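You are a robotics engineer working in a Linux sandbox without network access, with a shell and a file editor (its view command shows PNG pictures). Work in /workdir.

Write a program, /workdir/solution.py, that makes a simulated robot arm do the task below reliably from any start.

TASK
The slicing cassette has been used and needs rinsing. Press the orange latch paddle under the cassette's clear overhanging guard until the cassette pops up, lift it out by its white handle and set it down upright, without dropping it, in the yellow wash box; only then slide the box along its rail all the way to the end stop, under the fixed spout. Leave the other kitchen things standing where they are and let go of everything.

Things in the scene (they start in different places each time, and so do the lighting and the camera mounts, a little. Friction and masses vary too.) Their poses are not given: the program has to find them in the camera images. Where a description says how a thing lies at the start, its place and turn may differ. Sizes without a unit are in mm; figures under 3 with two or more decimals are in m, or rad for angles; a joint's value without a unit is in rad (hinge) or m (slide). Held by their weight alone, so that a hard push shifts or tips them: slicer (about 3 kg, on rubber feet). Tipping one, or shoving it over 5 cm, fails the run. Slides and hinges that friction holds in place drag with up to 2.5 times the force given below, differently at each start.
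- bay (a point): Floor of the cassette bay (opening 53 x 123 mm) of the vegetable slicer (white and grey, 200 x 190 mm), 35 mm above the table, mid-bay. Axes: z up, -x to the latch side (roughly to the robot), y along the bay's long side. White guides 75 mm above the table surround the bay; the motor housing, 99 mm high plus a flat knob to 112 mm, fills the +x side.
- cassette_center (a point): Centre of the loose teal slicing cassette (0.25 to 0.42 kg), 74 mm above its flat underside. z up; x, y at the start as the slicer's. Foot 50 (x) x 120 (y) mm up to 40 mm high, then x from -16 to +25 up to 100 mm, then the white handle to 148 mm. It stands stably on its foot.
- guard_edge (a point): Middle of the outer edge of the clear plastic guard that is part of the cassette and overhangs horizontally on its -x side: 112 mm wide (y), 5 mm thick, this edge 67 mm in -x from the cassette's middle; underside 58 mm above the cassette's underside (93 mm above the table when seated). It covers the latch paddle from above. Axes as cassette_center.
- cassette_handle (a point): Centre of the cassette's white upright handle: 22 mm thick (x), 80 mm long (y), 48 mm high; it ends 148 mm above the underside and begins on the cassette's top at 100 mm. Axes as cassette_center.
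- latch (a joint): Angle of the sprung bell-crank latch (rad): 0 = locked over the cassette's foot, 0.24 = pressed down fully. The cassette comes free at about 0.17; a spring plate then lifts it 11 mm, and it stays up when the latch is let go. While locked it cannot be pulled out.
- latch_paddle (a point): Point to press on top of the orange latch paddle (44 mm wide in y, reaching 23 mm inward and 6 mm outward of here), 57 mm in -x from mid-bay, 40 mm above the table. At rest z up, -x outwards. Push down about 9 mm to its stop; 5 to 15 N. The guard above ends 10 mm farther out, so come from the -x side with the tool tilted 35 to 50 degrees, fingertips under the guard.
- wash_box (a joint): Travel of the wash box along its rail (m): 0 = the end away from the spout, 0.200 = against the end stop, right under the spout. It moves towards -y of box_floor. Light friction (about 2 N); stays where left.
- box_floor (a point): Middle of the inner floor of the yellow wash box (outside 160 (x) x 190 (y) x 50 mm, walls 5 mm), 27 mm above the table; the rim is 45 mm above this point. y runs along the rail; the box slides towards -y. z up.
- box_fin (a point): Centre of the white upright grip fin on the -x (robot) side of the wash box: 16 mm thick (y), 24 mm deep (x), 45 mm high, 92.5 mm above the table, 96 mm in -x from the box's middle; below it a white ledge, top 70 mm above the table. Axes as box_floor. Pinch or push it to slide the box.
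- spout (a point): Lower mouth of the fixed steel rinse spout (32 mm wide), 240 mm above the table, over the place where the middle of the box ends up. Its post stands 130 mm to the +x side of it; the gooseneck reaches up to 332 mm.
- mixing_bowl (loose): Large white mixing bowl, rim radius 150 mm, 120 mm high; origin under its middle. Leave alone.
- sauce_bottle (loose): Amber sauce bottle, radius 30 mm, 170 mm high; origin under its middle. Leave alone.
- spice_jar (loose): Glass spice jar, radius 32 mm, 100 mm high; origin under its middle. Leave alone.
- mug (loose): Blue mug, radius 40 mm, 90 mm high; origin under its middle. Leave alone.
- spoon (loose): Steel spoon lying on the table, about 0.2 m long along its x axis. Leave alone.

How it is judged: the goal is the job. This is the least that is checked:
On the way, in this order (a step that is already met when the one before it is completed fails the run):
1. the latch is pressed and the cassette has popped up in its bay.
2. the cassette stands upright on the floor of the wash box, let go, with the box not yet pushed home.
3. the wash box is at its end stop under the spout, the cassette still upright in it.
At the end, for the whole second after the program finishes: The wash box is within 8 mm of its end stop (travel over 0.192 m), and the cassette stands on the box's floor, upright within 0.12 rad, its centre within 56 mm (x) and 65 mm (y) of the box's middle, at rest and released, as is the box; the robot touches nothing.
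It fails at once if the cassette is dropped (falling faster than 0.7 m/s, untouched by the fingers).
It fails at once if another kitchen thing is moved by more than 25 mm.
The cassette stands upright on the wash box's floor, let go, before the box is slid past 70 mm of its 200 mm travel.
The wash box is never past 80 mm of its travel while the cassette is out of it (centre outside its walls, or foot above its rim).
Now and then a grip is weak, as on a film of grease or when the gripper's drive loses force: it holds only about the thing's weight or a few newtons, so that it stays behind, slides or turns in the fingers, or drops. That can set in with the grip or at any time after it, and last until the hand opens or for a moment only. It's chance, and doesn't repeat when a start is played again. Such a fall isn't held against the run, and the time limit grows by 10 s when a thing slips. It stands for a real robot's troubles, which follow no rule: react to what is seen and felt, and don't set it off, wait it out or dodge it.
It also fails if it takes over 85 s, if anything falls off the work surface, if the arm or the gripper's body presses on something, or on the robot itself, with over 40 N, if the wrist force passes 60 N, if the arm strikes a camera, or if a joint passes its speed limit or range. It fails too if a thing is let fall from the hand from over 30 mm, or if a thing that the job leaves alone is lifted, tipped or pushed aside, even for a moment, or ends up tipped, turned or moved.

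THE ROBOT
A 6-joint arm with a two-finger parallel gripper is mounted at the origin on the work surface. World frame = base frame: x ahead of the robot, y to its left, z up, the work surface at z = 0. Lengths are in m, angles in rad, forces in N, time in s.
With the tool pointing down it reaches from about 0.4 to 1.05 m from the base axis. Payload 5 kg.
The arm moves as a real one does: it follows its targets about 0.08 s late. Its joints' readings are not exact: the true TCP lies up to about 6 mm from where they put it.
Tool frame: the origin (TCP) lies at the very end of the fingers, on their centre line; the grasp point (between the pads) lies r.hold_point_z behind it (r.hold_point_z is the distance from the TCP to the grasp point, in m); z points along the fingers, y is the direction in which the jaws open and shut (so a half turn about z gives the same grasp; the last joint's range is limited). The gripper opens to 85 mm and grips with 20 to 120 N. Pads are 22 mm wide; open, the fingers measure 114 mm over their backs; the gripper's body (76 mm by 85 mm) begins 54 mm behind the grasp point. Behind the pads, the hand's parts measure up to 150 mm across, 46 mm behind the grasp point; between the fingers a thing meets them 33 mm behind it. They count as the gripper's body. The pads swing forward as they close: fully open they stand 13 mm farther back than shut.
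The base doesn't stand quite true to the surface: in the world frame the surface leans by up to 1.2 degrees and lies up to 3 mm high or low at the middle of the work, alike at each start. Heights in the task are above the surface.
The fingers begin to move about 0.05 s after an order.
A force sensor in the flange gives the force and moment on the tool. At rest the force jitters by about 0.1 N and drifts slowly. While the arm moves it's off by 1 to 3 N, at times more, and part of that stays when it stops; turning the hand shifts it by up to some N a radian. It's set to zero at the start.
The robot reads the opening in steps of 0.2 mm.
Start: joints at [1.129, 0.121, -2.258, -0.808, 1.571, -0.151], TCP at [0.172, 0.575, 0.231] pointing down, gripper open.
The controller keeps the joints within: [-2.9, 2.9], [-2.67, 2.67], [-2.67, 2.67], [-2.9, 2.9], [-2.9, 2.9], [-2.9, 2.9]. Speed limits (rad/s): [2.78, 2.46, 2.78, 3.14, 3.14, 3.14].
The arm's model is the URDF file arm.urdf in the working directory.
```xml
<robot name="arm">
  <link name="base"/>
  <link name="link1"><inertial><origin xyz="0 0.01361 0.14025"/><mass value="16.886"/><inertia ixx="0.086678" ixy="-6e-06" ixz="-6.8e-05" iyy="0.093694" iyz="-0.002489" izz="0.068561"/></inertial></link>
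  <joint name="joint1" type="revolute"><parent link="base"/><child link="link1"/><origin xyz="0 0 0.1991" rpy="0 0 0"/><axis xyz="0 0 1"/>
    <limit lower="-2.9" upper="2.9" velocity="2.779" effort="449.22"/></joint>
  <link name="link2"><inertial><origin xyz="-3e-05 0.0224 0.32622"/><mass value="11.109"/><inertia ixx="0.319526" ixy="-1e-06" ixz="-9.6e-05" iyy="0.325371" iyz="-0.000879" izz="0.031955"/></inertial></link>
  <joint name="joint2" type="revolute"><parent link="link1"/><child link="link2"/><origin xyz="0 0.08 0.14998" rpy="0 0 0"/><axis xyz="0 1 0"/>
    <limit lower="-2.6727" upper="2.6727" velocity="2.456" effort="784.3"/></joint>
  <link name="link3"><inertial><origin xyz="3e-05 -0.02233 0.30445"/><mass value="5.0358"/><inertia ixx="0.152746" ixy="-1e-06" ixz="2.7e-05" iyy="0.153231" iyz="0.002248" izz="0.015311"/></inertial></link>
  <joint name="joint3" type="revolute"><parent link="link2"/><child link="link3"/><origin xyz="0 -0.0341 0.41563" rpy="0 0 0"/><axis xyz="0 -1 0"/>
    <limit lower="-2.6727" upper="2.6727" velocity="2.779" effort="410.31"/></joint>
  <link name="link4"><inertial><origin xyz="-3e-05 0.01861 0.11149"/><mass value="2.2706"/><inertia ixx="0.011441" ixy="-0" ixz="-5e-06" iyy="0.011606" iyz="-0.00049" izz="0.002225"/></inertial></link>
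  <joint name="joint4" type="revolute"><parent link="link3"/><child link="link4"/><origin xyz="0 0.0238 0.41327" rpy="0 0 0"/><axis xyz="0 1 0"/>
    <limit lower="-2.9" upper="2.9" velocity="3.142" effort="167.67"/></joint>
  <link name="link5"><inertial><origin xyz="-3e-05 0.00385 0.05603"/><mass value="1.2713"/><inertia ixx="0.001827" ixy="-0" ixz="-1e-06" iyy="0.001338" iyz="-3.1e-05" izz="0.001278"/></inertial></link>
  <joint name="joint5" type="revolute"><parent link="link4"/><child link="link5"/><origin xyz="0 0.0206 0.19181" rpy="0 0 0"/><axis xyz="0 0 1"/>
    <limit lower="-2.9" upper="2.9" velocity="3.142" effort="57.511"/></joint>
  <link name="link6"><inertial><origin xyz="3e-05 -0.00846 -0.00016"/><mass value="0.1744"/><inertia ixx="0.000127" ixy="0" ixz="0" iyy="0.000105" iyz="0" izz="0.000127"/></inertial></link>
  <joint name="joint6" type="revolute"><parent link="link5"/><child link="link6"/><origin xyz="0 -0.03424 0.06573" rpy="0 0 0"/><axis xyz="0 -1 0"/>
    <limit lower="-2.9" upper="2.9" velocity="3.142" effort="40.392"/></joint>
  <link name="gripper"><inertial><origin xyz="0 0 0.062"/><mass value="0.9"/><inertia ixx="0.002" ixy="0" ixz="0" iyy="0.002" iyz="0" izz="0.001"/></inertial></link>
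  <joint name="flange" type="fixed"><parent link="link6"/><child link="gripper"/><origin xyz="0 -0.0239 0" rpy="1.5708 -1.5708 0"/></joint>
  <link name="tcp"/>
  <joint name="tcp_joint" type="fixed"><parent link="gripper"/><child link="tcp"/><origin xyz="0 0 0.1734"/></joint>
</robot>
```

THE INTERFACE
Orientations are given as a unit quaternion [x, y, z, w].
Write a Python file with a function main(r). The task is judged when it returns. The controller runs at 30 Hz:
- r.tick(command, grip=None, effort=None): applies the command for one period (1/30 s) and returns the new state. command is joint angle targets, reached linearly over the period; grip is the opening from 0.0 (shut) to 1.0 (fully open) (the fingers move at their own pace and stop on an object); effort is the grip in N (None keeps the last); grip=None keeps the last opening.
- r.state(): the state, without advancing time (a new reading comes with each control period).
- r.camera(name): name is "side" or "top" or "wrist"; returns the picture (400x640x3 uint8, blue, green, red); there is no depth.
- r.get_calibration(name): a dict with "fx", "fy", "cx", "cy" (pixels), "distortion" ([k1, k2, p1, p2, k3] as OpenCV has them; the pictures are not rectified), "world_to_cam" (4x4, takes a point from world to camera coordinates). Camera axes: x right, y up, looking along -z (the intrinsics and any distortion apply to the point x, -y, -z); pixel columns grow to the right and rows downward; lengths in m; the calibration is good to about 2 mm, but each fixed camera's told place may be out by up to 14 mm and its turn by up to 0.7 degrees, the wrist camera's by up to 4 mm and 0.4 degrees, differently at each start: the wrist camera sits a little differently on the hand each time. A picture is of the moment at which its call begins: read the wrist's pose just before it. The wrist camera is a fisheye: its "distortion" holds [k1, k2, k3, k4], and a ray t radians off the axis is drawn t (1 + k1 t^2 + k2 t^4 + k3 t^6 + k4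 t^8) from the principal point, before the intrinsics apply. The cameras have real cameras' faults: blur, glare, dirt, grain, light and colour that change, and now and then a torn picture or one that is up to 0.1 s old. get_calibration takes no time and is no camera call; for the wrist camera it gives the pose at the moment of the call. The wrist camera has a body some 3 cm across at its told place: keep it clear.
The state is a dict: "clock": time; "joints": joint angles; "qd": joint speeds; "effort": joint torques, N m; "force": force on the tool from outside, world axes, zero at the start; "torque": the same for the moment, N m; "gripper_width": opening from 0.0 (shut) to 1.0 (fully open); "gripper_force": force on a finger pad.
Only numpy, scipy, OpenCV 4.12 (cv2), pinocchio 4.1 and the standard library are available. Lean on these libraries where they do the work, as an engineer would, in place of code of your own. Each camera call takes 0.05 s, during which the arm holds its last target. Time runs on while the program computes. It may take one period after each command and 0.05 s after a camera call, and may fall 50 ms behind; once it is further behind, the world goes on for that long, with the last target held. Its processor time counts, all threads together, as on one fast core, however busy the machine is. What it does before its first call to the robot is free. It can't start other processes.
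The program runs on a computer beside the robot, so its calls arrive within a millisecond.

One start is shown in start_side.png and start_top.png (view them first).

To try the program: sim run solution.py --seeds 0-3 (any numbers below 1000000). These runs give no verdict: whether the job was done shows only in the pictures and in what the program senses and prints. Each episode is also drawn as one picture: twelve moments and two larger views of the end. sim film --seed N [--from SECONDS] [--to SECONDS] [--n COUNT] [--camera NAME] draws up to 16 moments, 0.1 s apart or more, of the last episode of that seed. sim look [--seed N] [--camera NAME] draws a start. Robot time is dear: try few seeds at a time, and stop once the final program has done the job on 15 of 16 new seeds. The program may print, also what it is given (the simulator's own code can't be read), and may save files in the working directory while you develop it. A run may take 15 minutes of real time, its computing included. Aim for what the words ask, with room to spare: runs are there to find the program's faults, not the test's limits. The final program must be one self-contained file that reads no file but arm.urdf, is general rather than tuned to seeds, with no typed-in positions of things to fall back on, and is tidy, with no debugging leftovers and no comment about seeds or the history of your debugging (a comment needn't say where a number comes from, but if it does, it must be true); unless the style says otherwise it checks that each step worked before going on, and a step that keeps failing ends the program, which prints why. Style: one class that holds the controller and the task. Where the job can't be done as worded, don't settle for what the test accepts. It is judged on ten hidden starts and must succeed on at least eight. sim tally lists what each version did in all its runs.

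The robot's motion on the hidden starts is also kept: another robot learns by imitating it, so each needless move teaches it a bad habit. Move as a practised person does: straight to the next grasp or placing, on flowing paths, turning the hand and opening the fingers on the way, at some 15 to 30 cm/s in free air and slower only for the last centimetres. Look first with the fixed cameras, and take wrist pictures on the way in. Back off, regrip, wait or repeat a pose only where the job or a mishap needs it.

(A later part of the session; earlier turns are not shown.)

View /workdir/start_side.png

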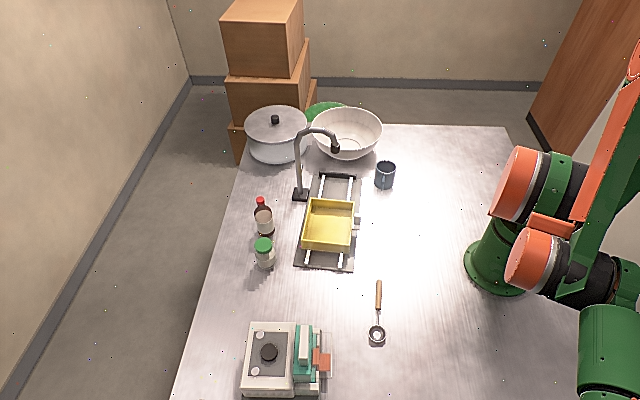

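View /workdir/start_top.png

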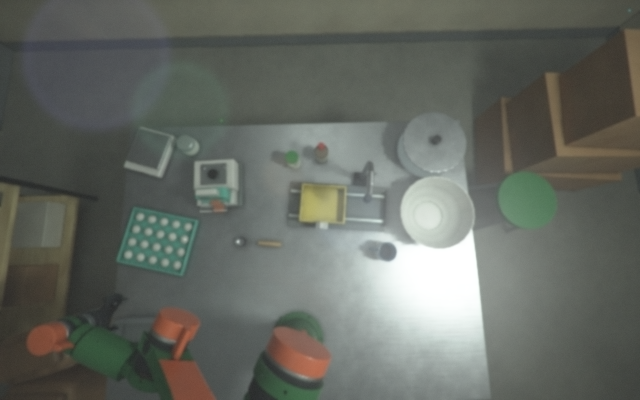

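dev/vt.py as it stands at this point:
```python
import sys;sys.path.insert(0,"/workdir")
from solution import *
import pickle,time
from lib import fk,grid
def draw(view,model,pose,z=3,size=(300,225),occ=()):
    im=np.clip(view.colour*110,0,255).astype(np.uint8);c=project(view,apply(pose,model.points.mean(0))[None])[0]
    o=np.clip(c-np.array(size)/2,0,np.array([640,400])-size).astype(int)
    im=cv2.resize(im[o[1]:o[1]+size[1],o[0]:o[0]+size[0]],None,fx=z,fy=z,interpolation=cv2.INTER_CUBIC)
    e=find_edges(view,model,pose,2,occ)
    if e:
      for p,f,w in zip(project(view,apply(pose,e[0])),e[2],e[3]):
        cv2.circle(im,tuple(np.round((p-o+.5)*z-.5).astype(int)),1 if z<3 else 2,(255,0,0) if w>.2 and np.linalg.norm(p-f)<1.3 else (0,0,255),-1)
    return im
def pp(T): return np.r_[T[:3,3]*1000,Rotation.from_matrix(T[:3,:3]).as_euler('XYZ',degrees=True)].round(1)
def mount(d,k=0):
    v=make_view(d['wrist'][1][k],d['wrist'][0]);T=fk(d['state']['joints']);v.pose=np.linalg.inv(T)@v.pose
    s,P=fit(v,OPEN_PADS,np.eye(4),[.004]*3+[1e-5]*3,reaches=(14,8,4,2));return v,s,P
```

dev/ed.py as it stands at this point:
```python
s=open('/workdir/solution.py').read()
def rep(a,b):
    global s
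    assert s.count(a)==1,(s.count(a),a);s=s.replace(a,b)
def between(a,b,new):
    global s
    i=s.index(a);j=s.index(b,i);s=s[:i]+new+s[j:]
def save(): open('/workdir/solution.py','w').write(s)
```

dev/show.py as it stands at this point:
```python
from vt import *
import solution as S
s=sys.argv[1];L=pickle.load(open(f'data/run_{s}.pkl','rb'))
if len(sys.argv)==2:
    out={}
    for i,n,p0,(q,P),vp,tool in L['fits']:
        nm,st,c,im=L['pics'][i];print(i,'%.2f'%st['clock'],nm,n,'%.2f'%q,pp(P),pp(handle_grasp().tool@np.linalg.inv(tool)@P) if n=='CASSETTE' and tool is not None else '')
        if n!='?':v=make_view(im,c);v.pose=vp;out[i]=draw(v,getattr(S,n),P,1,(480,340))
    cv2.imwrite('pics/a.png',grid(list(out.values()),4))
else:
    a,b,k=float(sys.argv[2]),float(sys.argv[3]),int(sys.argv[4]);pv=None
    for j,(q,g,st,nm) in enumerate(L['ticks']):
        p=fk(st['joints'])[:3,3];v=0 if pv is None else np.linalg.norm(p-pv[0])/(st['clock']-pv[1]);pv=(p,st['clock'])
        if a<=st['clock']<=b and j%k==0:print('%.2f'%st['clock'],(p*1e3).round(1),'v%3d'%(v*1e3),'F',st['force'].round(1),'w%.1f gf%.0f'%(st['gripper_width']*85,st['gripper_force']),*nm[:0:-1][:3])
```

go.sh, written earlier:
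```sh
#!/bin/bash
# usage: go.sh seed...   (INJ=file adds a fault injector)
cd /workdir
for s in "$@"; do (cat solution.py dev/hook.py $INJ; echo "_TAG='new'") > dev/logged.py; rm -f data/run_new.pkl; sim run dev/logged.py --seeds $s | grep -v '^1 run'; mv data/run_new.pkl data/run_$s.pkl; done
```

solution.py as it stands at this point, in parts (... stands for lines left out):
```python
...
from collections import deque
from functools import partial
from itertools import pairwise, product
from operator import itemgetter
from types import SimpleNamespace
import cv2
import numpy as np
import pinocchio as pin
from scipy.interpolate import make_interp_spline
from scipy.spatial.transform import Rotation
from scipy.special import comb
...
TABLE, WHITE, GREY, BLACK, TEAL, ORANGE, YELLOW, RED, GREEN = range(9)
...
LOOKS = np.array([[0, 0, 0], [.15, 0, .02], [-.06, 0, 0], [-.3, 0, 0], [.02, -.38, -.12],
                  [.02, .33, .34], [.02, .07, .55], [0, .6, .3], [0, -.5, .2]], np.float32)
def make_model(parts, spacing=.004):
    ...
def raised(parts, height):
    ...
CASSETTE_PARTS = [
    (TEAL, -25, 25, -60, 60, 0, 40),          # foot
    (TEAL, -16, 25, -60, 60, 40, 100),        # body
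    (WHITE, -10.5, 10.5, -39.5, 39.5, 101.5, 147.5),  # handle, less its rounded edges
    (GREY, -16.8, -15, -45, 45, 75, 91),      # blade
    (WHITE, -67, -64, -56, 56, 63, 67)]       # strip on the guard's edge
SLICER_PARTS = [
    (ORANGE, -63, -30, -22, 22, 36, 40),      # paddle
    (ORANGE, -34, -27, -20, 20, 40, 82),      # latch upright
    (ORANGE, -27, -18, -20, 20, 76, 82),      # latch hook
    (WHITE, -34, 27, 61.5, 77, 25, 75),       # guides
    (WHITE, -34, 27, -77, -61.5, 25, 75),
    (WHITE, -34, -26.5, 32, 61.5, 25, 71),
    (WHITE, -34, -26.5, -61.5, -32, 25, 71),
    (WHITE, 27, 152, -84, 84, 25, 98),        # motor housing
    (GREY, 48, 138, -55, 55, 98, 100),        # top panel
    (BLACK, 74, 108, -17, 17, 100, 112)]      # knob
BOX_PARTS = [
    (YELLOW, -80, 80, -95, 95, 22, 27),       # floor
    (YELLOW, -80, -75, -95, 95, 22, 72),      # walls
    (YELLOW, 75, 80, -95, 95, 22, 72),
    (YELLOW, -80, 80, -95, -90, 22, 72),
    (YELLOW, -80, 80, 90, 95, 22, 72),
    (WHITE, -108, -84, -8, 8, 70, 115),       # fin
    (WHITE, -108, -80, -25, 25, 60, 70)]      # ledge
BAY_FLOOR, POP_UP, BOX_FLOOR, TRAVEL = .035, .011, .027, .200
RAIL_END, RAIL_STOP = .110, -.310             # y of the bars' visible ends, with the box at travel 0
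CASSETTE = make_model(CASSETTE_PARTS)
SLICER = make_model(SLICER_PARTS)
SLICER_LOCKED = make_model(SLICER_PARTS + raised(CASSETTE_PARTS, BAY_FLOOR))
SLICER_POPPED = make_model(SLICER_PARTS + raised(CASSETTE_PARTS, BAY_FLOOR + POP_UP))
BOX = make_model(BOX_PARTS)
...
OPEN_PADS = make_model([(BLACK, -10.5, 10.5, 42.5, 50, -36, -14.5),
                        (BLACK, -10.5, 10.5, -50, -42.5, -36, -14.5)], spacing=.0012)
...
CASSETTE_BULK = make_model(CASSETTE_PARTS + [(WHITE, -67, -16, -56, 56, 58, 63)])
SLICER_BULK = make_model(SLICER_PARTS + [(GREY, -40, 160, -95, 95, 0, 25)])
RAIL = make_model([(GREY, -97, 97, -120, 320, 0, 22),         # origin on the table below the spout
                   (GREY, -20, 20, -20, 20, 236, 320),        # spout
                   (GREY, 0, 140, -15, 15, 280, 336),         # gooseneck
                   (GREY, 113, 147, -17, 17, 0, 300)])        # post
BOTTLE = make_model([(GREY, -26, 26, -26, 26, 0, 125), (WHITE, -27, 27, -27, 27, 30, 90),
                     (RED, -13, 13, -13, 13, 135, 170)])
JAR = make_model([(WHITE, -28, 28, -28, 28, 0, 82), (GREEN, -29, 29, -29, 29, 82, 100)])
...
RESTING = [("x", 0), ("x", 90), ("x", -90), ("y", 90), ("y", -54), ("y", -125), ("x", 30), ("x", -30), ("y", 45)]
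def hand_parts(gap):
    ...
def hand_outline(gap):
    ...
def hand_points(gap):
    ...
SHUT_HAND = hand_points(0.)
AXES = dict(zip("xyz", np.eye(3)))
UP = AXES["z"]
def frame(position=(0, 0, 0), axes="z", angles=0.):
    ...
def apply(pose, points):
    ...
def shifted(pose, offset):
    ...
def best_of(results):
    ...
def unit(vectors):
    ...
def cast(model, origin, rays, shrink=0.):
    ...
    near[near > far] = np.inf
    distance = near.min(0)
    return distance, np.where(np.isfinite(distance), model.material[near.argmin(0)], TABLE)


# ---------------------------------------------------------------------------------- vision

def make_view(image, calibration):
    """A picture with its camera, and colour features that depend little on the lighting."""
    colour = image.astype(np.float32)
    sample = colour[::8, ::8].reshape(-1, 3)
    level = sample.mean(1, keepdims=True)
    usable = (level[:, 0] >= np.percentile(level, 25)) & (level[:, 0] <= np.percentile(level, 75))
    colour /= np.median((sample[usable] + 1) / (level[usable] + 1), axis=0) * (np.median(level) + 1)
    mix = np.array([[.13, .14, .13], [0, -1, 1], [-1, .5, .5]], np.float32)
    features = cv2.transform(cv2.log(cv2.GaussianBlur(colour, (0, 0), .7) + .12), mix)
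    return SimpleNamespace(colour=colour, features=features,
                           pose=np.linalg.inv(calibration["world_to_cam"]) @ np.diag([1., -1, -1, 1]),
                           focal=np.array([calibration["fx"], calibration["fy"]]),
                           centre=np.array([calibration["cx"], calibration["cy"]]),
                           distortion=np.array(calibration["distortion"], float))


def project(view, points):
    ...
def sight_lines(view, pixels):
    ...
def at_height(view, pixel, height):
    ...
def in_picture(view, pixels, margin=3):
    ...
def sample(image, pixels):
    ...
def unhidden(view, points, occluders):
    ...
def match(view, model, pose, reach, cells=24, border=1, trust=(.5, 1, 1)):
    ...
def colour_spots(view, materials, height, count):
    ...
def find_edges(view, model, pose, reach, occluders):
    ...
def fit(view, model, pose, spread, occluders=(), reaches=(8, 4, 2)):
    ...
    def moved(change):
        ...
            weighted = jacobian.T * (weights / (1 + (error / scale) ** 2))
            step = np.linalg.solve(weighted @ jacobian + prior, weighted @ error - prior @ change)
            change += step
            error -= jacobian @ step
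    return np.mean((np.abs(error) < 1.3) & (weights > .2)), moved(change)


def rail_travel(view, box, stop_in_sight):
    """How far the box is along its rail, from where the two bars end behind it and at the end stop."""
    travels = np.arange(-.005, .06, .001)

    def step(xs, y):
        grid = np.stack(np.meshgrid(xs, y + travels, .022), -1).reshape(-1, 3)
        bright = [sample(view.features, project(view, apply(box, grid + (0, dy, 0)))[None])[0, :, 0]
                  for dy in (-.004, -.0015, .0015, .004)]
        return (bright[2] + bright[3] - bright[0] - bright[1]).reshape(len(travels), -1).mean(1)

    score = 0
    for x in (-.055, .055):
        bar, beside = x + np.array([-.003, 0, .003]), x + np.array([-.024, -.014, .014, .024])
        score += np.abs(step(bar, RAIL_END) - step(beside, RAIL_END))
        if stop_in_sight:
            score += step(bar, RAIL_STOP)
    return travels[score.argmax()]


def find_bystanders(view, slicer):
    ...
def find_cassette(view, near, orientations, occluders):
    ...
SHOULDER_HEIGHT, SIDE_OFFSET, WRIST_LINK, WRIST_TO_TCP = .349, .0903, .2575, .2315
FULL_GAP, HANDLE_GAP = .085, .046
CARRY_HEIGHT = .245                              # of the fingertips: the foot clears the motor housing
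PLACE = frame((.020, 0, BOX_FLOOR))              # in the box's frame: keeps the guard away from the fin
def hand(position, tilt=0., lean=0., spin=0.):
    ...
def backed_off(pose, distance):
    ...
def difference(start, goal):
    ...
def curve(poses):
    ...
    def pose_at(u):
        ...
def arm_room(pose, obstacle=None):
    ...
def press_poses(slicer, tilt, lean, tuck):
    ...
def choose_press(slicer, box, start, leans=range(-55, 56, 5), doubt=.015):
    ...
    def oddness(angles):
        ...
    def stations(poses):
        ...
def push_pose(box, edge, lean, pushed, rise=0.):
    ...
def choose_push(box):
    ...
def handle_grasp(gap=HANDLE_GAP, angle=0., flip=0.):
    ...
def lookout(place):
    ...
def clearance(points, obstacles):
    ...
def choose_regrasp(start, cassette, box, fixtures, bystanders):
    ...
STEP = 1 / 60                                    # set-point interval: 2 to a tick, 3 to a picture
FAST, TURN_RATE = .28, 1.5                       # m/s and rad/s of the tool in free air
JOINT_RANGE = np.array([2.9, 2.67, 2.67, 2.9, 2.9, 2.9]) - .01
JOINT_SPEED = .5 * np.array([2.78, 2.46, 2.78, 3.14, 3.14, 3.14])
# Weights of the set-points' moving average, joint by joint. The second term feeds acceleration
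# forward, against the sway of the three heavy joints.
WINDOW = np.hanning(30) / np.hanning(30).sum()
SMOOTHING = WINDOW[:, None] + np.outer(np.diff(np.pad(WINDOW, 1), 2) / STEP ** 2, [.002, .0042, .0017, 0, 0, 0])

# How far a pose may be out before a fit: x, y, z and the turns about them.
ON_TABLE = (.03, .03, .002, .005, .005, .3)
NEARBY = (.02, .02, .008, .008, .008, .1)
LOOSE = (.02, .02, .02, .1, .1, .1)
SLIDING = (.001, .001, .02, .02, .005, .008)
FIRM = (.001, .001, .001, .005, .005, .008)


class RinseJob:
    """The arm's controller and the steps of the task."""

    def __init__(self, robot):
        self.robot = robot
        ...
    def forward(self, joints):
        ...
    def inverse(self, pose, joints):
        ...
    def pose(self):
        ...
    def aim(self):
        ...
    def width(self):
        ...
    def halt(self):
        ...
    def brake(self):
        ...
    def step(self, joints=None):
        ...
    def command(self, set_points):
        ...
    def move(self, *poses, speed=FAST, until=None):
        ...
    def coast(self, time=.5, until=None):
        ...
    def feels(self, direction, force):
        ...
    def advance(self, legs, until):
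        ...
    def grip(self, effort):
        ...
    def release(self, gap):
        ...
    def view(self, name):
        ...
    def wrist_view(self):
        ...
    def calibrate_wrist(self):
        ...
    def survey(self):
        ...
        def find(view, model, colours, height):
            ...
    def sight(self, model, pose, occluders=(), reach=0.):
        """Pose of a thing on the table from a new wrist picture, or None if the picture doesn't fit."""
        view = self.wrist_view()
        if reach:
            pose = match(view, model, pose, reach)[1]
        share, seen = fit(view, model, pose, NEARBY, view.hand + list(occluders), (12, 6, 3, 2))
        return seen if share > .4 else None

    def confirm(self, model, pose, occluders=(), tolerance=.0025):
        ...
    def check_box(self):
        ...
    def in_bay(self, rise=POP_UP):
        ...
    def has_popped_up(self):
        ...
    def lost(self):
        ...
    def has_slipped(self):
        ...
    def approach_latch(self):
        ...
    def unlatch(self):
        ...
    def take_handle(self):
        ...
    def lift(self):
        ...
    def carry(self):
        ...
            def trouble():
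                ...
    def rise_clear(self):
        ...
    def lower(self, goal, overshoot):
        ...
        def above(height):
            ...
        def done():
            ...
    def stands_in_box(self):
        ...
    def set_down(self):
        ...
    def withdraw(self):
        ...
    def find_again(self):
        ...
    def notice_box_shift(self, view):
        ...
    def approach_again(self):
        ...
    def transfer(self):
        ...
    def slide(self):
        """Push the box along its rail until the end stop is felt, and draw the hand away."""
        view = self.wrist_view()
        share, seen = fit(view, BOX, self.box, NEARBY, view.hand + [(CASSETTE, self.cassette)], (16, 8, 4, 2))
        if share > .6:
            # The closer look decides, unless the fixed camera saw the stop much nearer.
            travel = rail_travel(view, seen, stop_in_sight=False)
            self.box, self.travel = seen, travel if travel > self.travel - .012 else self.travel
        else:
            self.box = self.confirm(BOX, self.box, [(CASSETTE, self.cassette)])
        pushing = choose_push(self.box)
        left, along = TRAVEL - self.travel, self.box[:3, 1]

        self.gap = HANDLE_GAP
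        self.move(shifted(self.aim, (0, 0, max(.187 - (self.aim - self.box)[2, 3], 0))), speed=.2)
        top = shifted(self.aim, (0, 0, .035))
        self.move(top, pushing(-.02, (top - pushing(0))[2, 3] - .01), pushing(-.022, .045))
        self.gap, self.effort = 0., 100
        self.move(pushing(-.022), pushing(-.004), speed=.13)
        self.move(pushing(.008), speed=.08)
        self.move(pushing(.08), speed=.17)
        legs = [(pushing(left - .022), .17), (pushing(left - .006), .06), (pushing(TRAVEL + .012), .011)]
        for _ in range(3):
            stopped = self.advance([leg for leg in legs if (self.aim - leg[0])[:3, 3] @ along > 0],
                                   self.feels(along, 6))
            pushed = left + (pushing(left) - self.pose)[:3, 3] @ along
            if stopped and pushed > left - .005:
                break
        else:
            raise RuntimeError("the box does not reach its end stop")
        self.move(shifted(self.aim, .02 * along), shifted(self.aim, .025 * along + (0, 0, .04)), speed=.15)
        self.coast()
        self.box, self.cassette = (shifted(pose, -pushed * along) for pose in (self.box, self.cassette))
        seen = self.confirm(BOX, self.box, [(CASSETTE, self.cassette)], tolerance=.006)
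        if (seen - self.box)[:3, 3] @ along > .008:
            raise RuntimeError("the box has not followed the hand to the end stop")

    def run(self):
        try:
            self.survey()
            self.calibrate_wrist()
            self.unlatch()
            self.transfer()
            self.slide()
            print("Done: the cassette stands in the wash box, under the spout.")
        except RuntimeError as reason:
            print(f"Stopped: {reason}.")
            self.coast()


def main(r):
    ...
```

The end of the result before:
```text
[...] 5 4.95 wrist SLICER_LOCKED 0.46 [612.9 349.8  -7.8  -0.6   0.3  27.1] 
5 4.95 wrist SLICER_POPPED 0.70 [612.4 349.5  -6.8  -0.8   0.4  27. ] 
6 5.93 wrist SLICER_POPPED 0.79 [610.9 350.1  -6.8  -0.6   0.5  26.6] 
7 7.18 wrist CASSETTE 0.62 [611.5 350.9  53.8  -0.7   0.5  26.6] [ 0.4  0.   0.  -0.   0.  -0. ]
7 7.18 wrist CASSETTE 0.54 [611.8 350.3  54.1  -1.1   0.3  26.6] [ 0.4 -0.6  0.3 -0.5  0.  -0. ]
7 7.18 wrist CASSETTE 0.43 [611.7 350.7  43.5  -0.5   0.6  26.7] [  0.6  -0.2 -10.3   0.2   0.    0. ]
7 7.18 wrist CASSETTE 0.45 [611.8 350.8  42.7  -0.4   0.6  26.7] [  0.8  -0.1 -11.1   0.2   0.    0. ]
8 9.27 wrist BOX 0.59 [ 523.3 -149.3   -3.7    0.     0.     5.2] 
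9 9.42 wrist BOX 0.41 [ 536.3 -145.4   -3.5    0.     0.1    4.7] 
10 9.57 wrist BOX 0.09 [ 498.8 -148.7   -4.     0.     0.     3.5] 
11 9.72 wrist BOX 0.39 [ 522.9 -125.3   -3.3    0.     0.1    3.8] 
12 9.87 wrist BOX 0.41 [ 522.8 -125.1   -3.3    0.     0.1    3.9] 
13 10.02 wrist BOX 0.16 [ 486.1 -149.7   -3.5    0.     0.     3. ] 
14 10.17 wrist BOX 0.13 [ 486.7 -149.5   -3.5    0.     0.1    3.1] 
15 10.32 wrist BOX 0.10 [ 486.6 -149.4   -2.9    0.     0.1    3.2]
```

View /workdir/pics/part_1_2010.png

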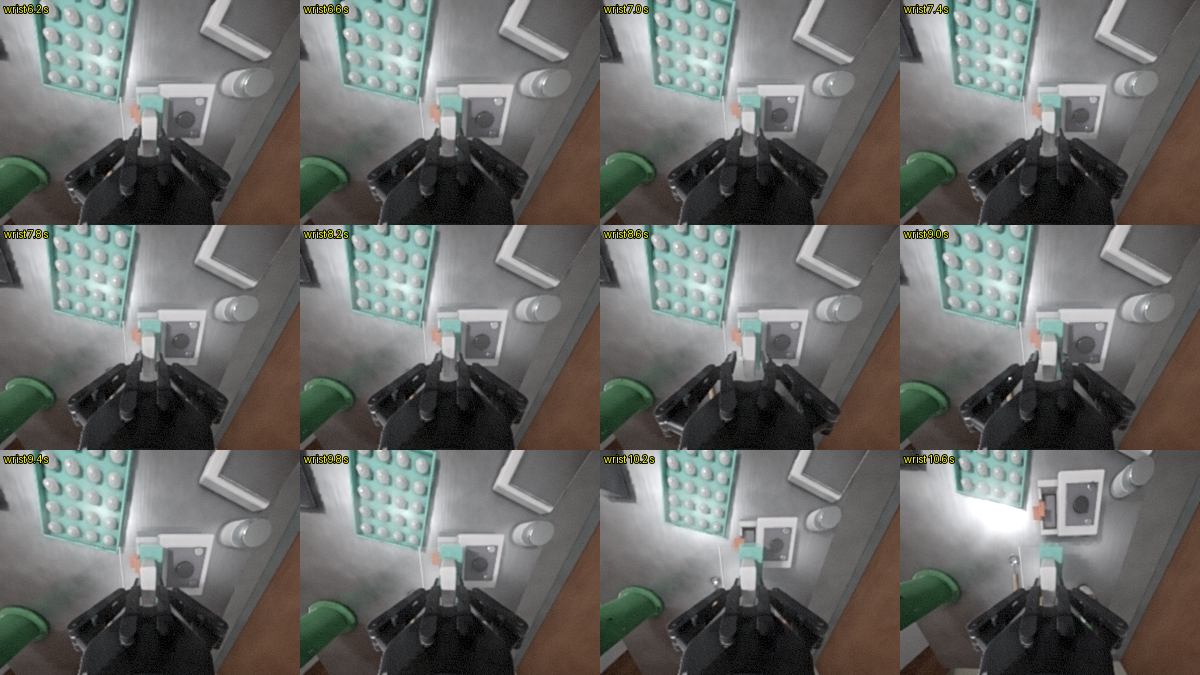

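```bash
cd /workdir/dev; cat > t12.py <<'E'
from vt import *
import glob
held=np.linalg.inv(handle_grasp().tool)
rng=np.random.default_rng(0)
def cases():
  for f in sorted(glob.glob('../data/run_20*.pkl'))+['../data/run_%d.pkl'%s for s in (101,124,134,140,149,102)]:
    L=pickle.load(open(f,'rb'));ref=None;cas=None
    for i,n,p0,(q,P),vp,tool in L['fits']:
        nm,st,c,im=L['pics'][i]
        if n!='BOX' or nm!='wrist':continue
        v=make_view(im,c);v.pose=vp;w=st['gripper_width']*.085;v.hand=[(hand_outline(w),tool)]
        holding=abs(w-.022)<.003
        if ref is None: ref=P
        if not holding: ref=P
        cas=tool@held if w>.015 else P@PLACE
        yield f[-8:-4],i,v,cas,ref,p0,holding
if __name__=='__main__':
  for s,i,v,cas,ref,p0,h in cases():
    occ=v.hand+[(CASSETTE,cas)]
    res=[]
    t=time.process_time()
    for dx in (-.024,-.012,0,.012,.024):
      for dy in (-.024,-.012,0,.012,.024):
        q,P=fit(v,BOX,shifted(ref,(dx,dy,0)),NEARBY,occ,(12,6,3,2));res.append((q,np.linalg.norm((P-ref)[:3,3])*1e3))
    t=(time.process_time()-t)/25
    res=np.array(res);ok=res[:,1]<3
    print(s,i,'H' if h else '-','prior',((p0-ref)[:2,3]*1e3).round(),' '.join(''.join('#' if o else '.' for o in r) for r in ok.reshape(5,5)),'good %.2f'%np.median(res[ok,0]) if ok.any() else 'none','bad %.2f@%.0f'%tuple(res[~ok][res[~ok,0].argmax()]) if (~ok).any() else '','%.0fms'%(t*1e3))
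E
python3 t12.py
```

```text
Error:   File arm.urdf does not exist
         at line 58 in /project/urdfdom/urdf_parser/src/model.cpp
Traceback (most recent call last):
  File "/workdir/dev/t12.py", line 1, in <module>
    from vt import *
  File "/workdir/dev/vt.py", line 4, in <module>
    from lib import fk,grid
  File "/workdir/dev/lib.py", line 4, in <module>
    M=pin.buildModelFromUrdf('arm.urdf');MD=M.createData();FID=M.getFrameId('tcp')
ValueError: The file arm.urdf does not contain a valid URDF model.
```

```bash
cd /workdir; sed -i "s#\.\./data#data#g" dev/t12.py; python3 dev/t12.py
```

```text
2000 8 H prior [8. 4.] .#... .###. .###. .###. ..... good 0.95 bad 0.36@25 6ms
2000 10 - prior [-3. -2.] .#... .##.. .###. ..##. ...#. good 0.83 bad 0.38@9 6ms
2000 11 - prior [-0. -0.] ..#.. .###. .###. .###. ..... good 0.98 bad 0.87@3 6ms
2001 8 H prior [1. 4.] ..... .###. .###. .###. ..... good 1.00 bad 0.64@6 6ms
2001 10 - prior [-0. -1.] .#... .###. .###. .###. ..... good 0.89 bad 0.41@26 6ms
2001 11 - prior [-2.  1.] ..... .###. .###. .###. ..... good 0.92 bad 0.60@12 6ms
2002 8 H prior [ 6. -1.] .#... .###. .###. .###. ..... good 0.94 bad 0.67@4 6ms
2002 10 - prior [-2. -2.] ..... .###. .###. ..##. ..... good 0.89 bad 0.42@24 6ms
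2002 11 - prior [-3.  1.] ..... .#### .###. .###. ..... good 1.00 bad 0.91@3 6ms
2003 8 H prior [5. 4.] .#... .###. .###. .#### ..... good 0.98 bad 0.63@12 6ms
2003 10 - prior [-1. -1.] ..... .###. .###. .###. ..#.. good 0.84 bad 0.36@15 6ms
2003 11 - prior [-2.  1.] ..... .###. .###. .###. ..... good 0.88 bad 0.80@7 6ms
2004 8 H prior [2. 5.] ..... .###. .###. .#### ..... good 0.75 bad 0.33@28 5ms
2004 10 - prior [-0. -1.] ..... ..#.. ..#.. ..##. ..... good 0.58 bad 0.37@24 5ms
2004 11 - prior [-0. -1.] ..... ..#.. ..#.. ..##. ..... good 0.57 bad 0.38@11 6ms
2004 12 - prior [ 1. -0.] ..... .###. .###. .###. ..... good 1.00 bad 0.59@16 5ms
2005 8 H prior [ 2. -0.] ..... .###. ####. .###. ..... good 0.86 bad 0.48@19 6ms
2005 10 - prior [-1. -1.] .#... .###. .###. .###. ..... good 0.77 bad 0.36@28 6ms
2005 11 - prior [-1. -0.] ..... .###. .###. .###. ..... good 0.92 bad 0.60@9 5ms
2006 8 H prior [1. 0.] ..... .###. .###. .###. ..... good 0.98 bad 0.94@8 6ms
2006 10 - prior [-0.  0.] ..... ..#.. .###. ..##. ..... good 0.88 bad 0.54@15 6ms
2006 11 - prior [-2.  1.] ..... ..##. ..##. ..##. ..... good 0.90 bad 0.69@22 7ms
2007 8 H prior [-1.  1.] ..... ...#. #.... ..... ..... good 0.81 bad 0.82@5 6ms
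2007 10 - prior [-2. -3.] .#... .###. .###. .###. ..... good 0.79 bad 0.36@21 6ms
2007 11 - prior [0. 0.] ..... ..##. ..##. ..##. ..... good 1.00 bad 0.57@12 4ms
2015 8 H prior [10.  7.] ..... ..... ..... ..... ..... none bad 0.71@4 6ms
2015 9 H prior [0. 0.] ..... ..##. ..##. .###. ..... good 0.80 bad 0.76@3 7ms
2015 10 H prior [-14.  11.] ..... ..... ..... ..... ..... none bad 0.61@3 6ms
2015 11 H prior [ 3. 22.] ..... ..... ..... ..... ..... none bad 0.66@3 6ms
2015 12 H prior [ 3. 22.] ..... ..... ..... ..... ..... none bad 0.66@3 6ms
2015 13 H prior [-28.  13.] ..... ..... ..... ..... ..... none bad 0.68@3 6ms
2015 14 H prior [-28.  13.] ..... .#... ..... ..... ..... good 0.26 bad 0.69@3 6ms
2015 15 H prior [-28.  13.] ..... .##.. ..... ..... ..... good 0.54 bad 0.68@3 6ms
_101 8 H prior [ 3. -2.] ..... .##.. .###. ..##. ..... good 0.87 bad 0.60@21 7ms
_101 10 - prior [1. 0.] ..... .##.. .##.. .###. ..... good 0.68 bad 0.43@20 7ms
_101 11 - prior [0. 0.] ..... .###. ..##. .###. ..... good 1.00 bad 0.63@10 6ms
_124 8 H prior [ 5. 10.] ..... .#... .#... .###. ..... good 0.63 bad 0.64@7 6ms
_124 10 - prior [-2. -3.] .#... ..##. .##.. ..##. ..... good 0.74 bad 0.36@7 6ms
_124 11 - prior [ 0. -0.] ..... ..##. .###. .###. ..... good 0.95 bad 0.50@12 4ms
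_134 8 H prior [1. 2.] .#... .#### .#### .###. ...## good 0.88 bad 0.56@6 6ms
_134 10 - prior [-0. -2.] .#... ..##. .###. ..##. ..... good 0.91 bad 0.73@8 6ms
_134 11 - prior [-0.  1.] ..... ...#. ...#. ...#. ..... good 0.86 bad 0.75@5 6ms
_140 8 H prior [0. 3.] .##.. .###. ##### .#### .#### good 0.88 bad 0.39@18 6ms
_140 10 - prior [-0. -2.] .#... .##.. .###. .###. ..... good 0.84 bad 0.42@11 6ms
_140 11 - prior [-3.  1.] ..... .###. .###. .###. .#... good 0.84 bad 0.70@6 6ms
_149 8 H prior [ 1. -2.] .#... .###. .###. .#### ..... good 0.88 bad 0.58@6 6ms
_149 10 - prior [-1. -1.] .#... ..##. .###. .###. ..... good 0.71 bad 0.38@9 6ms
_149 11 - prior [-3.  7.] ..... .###. .###. .###. ..... good 0.83 bad 0.57@19 6ms
_149 12 - prior [0. 0.] ..... .###. .###. .###. ..... good 0.81 bad 0.58@7 6ms
_102 8 H prior [-2. 21.] .#... .###. ####. .#### .#.## good 0.72 bad 0.43@8 6ms
_102 9 H prior [0. 0.] .#... .###. .###. .###. ..... good 0.88 bad 0.56@17 6ms
_102 11 - prior [ 0. -1.] ..... ..##. .###. ..##. ..... good 0.79 bad 0.38@14 5ms
_102 12 - prior [-1. -0.] ..... .###. .###. .###. ..... good 0.94 bad 0.59@37 5ms
```

```bash
cd /workdir; cp solution.py dev/solution_v30.py; cd dev; python3 - <<'E'
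from ed import *
rep('''def rail_travel(view, box, stop_in_sight):''','''def fit_around(view, model, pose, occluders):
    """Fit a partly hidden thing on the table, starting again from places around it while the fit is poor."""
    best = 0., pose
    for x, y in product((0, -.018, .018), repeat=2):
        best = best_of([best, fit(view, model, shifted(pose, (x, y, 0)), NEARBY, occluders, (12, 8, 4, 2))])
        if best[0] > .7:
            break
    return best


def rail_travel(view, box, stop_in_sight):''')
spreads='''# How far a pose may be out before a fit: x, y, z and the turns about them.
ON_TABLE = (.03, .03, .002, .005, .005, .3)
NEARBY = (.02, .02, .008, .008, .008, .1)
LOOSE = (.02, .02, .02, .1, .1, .1)
SLIDING = (.001, .001, .02, .02, .005, .008)
FIRM = (.001, .001, .001, .005, .005, .008)
'''
rep('\n'+spreads,'')
rep('''vision

def make_view''','vision\n\n'+spreads+'\n\ndef make_view')
rep('''        if reach:
            pose = match(view, model, pose, reach)[1]
        share, seen = fit(view, model, pose, NEARBY, view.hand + list(occluders), (12, 6, 3, 2))
''','''        if occluders:
            share, seen = fit_around(view, model, pose, view.hand + occluders)
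        else:
            pose = match(view, model, pose, reach)[1] if reach else pose
            share, seen = fit(view, model, pose, NEARBY, view.hand, (12, 6, 3, 2))
''')
rep('''fit(view, BOX, self.box, NEARBY, view.hand + [(CASSETTE, self.cassette)], (16, 8, 4, 2))''','''fit_around(view, BOX, self.box, view.hand + [(CASSETTE, self.cassette)])''')
save()
E
cat > t13.py <<'E'
from t12 import *
for s,i,v,cas,ref,p0,h in cases():
    occ=v.hand+[(CASSETTE,cas)]
    q0,ref=best_of(fit(v,BOX,shifted(ref,(a,b,0)),NEARBY,occ,(12,8,4,2)) for a in (-.006,0,.006) for b in (-.006,0,.006))
    r=[]
    for k in range(20):
        t=time.process_time();q,P=fit_around(v,BOX,shifted(ref,(*rng.uniform(-1,1,2)*(.026 if h else .01),0)),occ);r.append((q,np.linalg.norm((P-ref)[:2,3])*1e3,time.process_time()-t))
    r=np.array(r);ex=''
    if not h:
        q,C=fit(v,CASSETTE,cas,LOOSE,v.hand+[(BOX,ref)],(12,6,3,2));ex='cas %.2f %s'%(q,pp(np.linalg.inv(ref)@C))
    print(s,i,'H' if h else '-','best %.2f min %.2f err med %.1f max %.1f  t %.0f'%(q0,r[:,0].min(),np.median(r[:,1]),r[:,1].max(),r[:,2].max()*1e3),ex)
E
cd ..; python3 dev/t13.py
```

```text
2000 8 H best 0.95 min 0.92 err med 0.6 max 1.4  t 30 
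2000 10 - best 0.83 min 0.82 err med 0.0 max 0.0  t 6 cas 0.74 [18.8 -4.2 28.1 -0.5 -0.4  0. ]
2000 11 - best 1.00 min 0.98 err med 0.0 max 0.1  t 6 cas 0.84 [18.3 -0.9 26.6  0.  -0.5 -0.8]
2001 8 H best 1.00 min 0.75 err med 0.2 max 6.9  t 23 
2001 10 - best 0.89 min 0.89 err med 0.0 max 0.0  t 6 cas 0.75 [20.4 -2.4 27.5 -0.8  0.   0.1]
2001 11 - best 0.93 min 0.92 err med 0.0 max 0.1  t 7 cas 0.98 [19.1  2.  30.  -0.1 -0.4  0.5]
2002 8 H best 0.98 min 0.93 err med 0.2 max 2.3  t 27 
2002 10 - best 0.91 min 0.87 err med 0.0 max 0.0  t 6 cas 0.71 [ 20.8 -12.8  30.4  -5.7  -0.4  -0.3]
2002 11 - best 1.00 min 0.99 err med 0.0 max 0.1  t 6 cas 0.93 [17.7 -0.  30.9  0.  -0.3 -0.2]
2003 8 H best 0.98 min 0.95 err med 0.2 max 1.9  t 21 
2003 10 - best 0.85 min 0.84 err med 0.0 max 0.0  t 6 cas 0.83 [20.7 -1.6 28.5 -0.5 -0.1  0.2]
2003 11 - best 0.88 min 0.87 err med 0.0 max 0.1  t 6 cas 0.83 [19.8  2.6 29.   0.  -0.5  0.3]
2004 8 H best 0.75 min 0.72 err med 0.1 max 0.2  t 45 
2004 10 - best 0.59 min 0.57 err med 0.0 max 0.0  t 53 cas 0.61 [20.9 -3.  27.6 -0.4 -0.1  0.5]
2004 11 - best 0.57 min 0.57 err med 0.0 max 0.3  t 52 cas 0.59 [20.8 -3.3 27.4 -0.5 -0.   0.4]
2004 12 - best 1.00 min 1.00 err med 0.0 max 0.1  t 6 cas 0.87 [21.1  0.1 24.6 -0.5  0.4 -0.2]
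2005 8 H best 0.87 min 0.84 err med 0.4 max 0.9  t 48 
2005 10 - best 0.77 min 0.77 err med 0.1 max 0.1  t 6 cas 0.72 [ 21.5 -12.5  31.8  -6.2  -0.5  -0.3]
2005 11 - best 0.98 min 0.88 err med 0.3 max 0.9  t 5 cas 0.86 [19.9  0.1 30.5  0.4 -0.8 -0.2]
2006 8 H best 0.98 min 0.85 err med 0.1 max 4.6  t 28 
2006 10 - best 0.88 min 0.88 err med 0.0 max 0.0  t 16 cas 0.80 [20.4  0.  28.9 -0.4  0.1  0.4]
2006 11 - best 0.93 min 0.90 err med 0.1 max 0.2  t 17 cas 0.86 [20.3  2.9 28.4 -0.3 -0.7  0.2]
2007 8 H best 0.82 min 0.78 err med 0.0 max 0.1  t 24 
2007 10 - best 0.79 min 0.79 err med 0.1 max 0.1  t 6 cas 0.83 [20.4 -5.  28.2 -0.6 -0.5  0.2]
2007 11 - best 1.00 min 1.00 err med 0.0 max 0.0  t 6 cas 0.00 [20. -0. 27.  0.  0. -0.]
2015 8 H best 0.70 min 0.59 err med 0.3 max 3.1  t 53 
2015 9 H best 0.82 min 0.74 err med 0.1 max 0.3  t 46 
2015 10 H best 0.61 min 0.56 err med 0.1 max 0.4  t 52 
2015 11 H best 0.65 min 0.63 err med 0.0 max 0.1  t 56 
2015 12 H best 0.65 min 0.59 err med 0.1 max 0.2  t 56 
2015 13 H best 0.69 min 0.65 err med 0.0 max 0.1  t 56 
2015 14 H best 0.71 min 0.68 err med 0.0 max 0.1  t 55 
2015 15 H best 0.71 min 0.69 err med 0.0 max 0.1  t 56 
_101 8 H best 0.88 min 0.76 err med 0.1 max 4.9  t 53 
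_101 10 - best 0.69 min 0.67 err med 0.0 max 0.1  t 52 cas 0.68 [22.5 -1.3 27.5 -0.7 -0.3  1.5]
_101 11 - best 1.00 min 1.00 err med 0.0 max 0.0  t 6 cas 0.81 [21.3  1.7 28.9 -1.1 -0.7  0.4]
_124 8 H best 0.69 min 0.60 err med 3.8 max 6.5  t 54 
_124 10 - best 0.74 min 0.74 err med 0.1 max 0.1  t 6 cas 0.69 [20.1 -5.6 28.8 -0.3 -0.3  1.2]
_124 11 - best 0.95 min 0.90 err med 0.1 max 0.1  t 6 cas 0.00 [20.   0.  27.2 -0.   0.  -0. ]
_134 8 H best 0.89 min 0.88 err med 0.1 max 0.3  t 40 
_134 10 - best 0.93 min 0.91 err med 0.0 max 0.0  t 6 cas 0.79 [ 22.5 -11.   34.1  -5.7  -0.8   0.2]
_134 11 - best 0.86 min 0.72 err med 0.1 max 5.4  t 40 cas 0.70 [20.7  2.  27.   0.1 -0.3 -0.6]
_140 8 H best 0.90 min 0.89 err med 0.2 max 0.2  t 17 
_140 10 - best 0.84 min 0.84 err med 0.1 max 0.1  t 6 cas 0.74 [21.2 -3.1 27.5 -0.6 -0.   0.5]
_140 11 - best 0.85 min 0.83 err med 0.0 max 0.1  t 7 cas 0.94 [18.6  0.4 30.9  0.  -0.4 -0. ]
_149 8 H best 0.88 min 0.84 err med 0.1 max 0.4  t 39 
_149 10 - best 0.71 min 0.71 err med 0.1 max 0.1  t 6 cas 0.74 [ 21.9 -12.1  32.2  -6.6  -0.5   0.5]
_149 11 - best 0.85 min 0.84 err med 0.1 max 0.1  t 6 cas 0.86 [19.4  7.1 30.5 -0.5 -0.7  0.2]
_149 12 - best 0.83 min 0.81 err med 0.4 max 0.4  t 7 cas 0.79 [19.   7.9 29.9 -0.1 -0.3  0.1]
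_102 8 H best 0.74 min 0.69 err med 0.2 max 1.0  t 49 
_102 9 H best 0.88 min 0.90 err med 0.2 max 0.2  t 43 
_102 11 - best 0.79 min 0.77 err med 0.0 max 0.1  t 6 cas 0.69 [ 22.2 -11.5  33.4  -5.9  -0.6   0.1]
_102 12 - best 0.98 min 0.94 err med 0.1 max 0.1  t 5 cas 0.87 [18.5  1.  33.7  0.2 -1.5 -0. ]
```

```bash
cd /workdir/dev; grep -c "def fit_around" ../solution.py; python3 - <<'E'
from ed import *
rep('''        seen = self.confirm(BOX, self.box, [(CASSETTE, self.cassette)], tolerance=.006)
        if (seen - self.box)[:3, 3] @ along > .008:
            raise RuntimeError("the box has not followed the hand to the end stop")
''','''
    def check_result(self):
        """See that the box is at its stop and, unless the hand hides it, that the cassette still stands."""
        box = self.confirm(BOX, self.box, [(CASSETTE, self.cassette)], tolerance=.006)
        if (box - self.box)[:3, 3] @ box[:3, 1] > .008:
            raise RuntimeError("the box has not followed the hand to the end stop")
        view = self.wrist_view()
        share, seen = fit(view, CASSETTE, self.cassette, LOOSE, view.hand + [(BOX, box)], (12, 6, 3, 2))
        if 0 < share < .3 or seen[:3, 2] @ box[:3, 2] < np.cos(.12):
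            raise RuntimeError("the cassette does not look upright in the box after the slide")
''')
rep('''            self.slide()
''','''            self.slide()
            self.check_result()
''')
save()
E
cd ..; python3 -m pyflakes solution.py 2>/dev/null; dev/go.sh 2015; python3 dev/sum.py 2015; python3 dev/show.py 2015 | tail -14
```

```text
1
seed 2015: ran (18.33 s)
  peaks (forces smoothed over 0.04 s; joint_speed as a share of its limit): {'wrist_N': 19.03, 'joint_speed': 0.59}
  printed:
    Done: the cassette stands in the wash box, under the spout.
seed 2015 drawn, picture: /workdir/pics/film_68_2015.png
== seed 2015 pics 16
  L84 B89 F47 L73 L78 L86 S77 L46 P70 P79 C61 C54 C42 C44 B55 B61 B10 B58 B55 B1 B23 B24 B25 B46 B18 B56 B61 B16 B16 B69 B18 B54 C73 C69 C69 C68 B58 B30 B34 B30
  slicer [612.  349.1  -5.   -0.3  -0.1  27.1] (35, 40, 0) box [ 522.3 -149.1    5.7] ((-0.097, 0.008, 0.115), 25) travel [9, 3, -1, -5, -1, -1, 58, -5, -1, -5, -1, 13, -5, -1, 12, 0, 0, 10, 0, 1, 10, 1, 0, -2, -1, 6, 16, 32, 1, 16, 30, 0, -3, 26, 0, -3, 42, 1, 25, 1, 1, 3, 15, 0, -3, -4] moved 198.1
  F/room/clear calibrate_wrist 0/160/- unlatch 19/23/8 lift 6/249/- carry 5/111/- set_down 13/110/- slide 14/35/0 check_result 1/64/-
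12 11.60 wrist BOX 0.26 [ 545.6 -145.9    3.2   -0.     0.1    4.3] 
12 11.60 wrist BOX 0.15 [ 554.9 -153.7    0.4   -0.     0.1    4.9] 
12 11.60 wrist BOX 0.04 [ 552.2 -121.2   -1.    -0.     0.1    4.2] 
13 11.68 wrist BOX 0.60 [ 524.7 -147.1   -3.8   -0.1    0.1    4.4] 
13 11.68 wrist BOX 0.23 [ 526.2 -171.2   -3.9   -0.1    0.1    4.1] 
13 11.68 wrist BOX 0.36 [ 522.9 -124.7   -4.    -0.1    0.1    4. ] 
13 11.68 wrist BOX 0.27 [ 508.1 -148.4   -2.    -0.     0.1    4.4] 
13 11.68 wrist BOX 0.14 [ 509.9 -163.6   -5.8   -0.1    0.1    5.8] 
13 11.68 wrist BOX 0.12 [ 505.3 -134.4   -6.1   -0.1    0.1    1.6] 
13 11.68 wrist BOX 0.29 [ 551.1 -145.5    3.4   -0.     0.1    4.3] 
13 11.68 wrist BOX 0.07 [ 545.3 -162.2   -5.9   -0.1    0.1    5. ] 
13 11.68 wrist BOX 0.11 [ 534.7 -140.2   -4.7   -0.     0.1   -2.2] 
14 16.90 wrist BOX 0.93 [ 540.8 -346.3   -5.9   -0.1    0.1    4.2] 
15 16.98 wrist CASSETTE 0.84 [ 570.5 -339.3   17.9    0.5    0.2    6.1] [127.8 -92.8   9.8 -24.5   0.    1.7]
```

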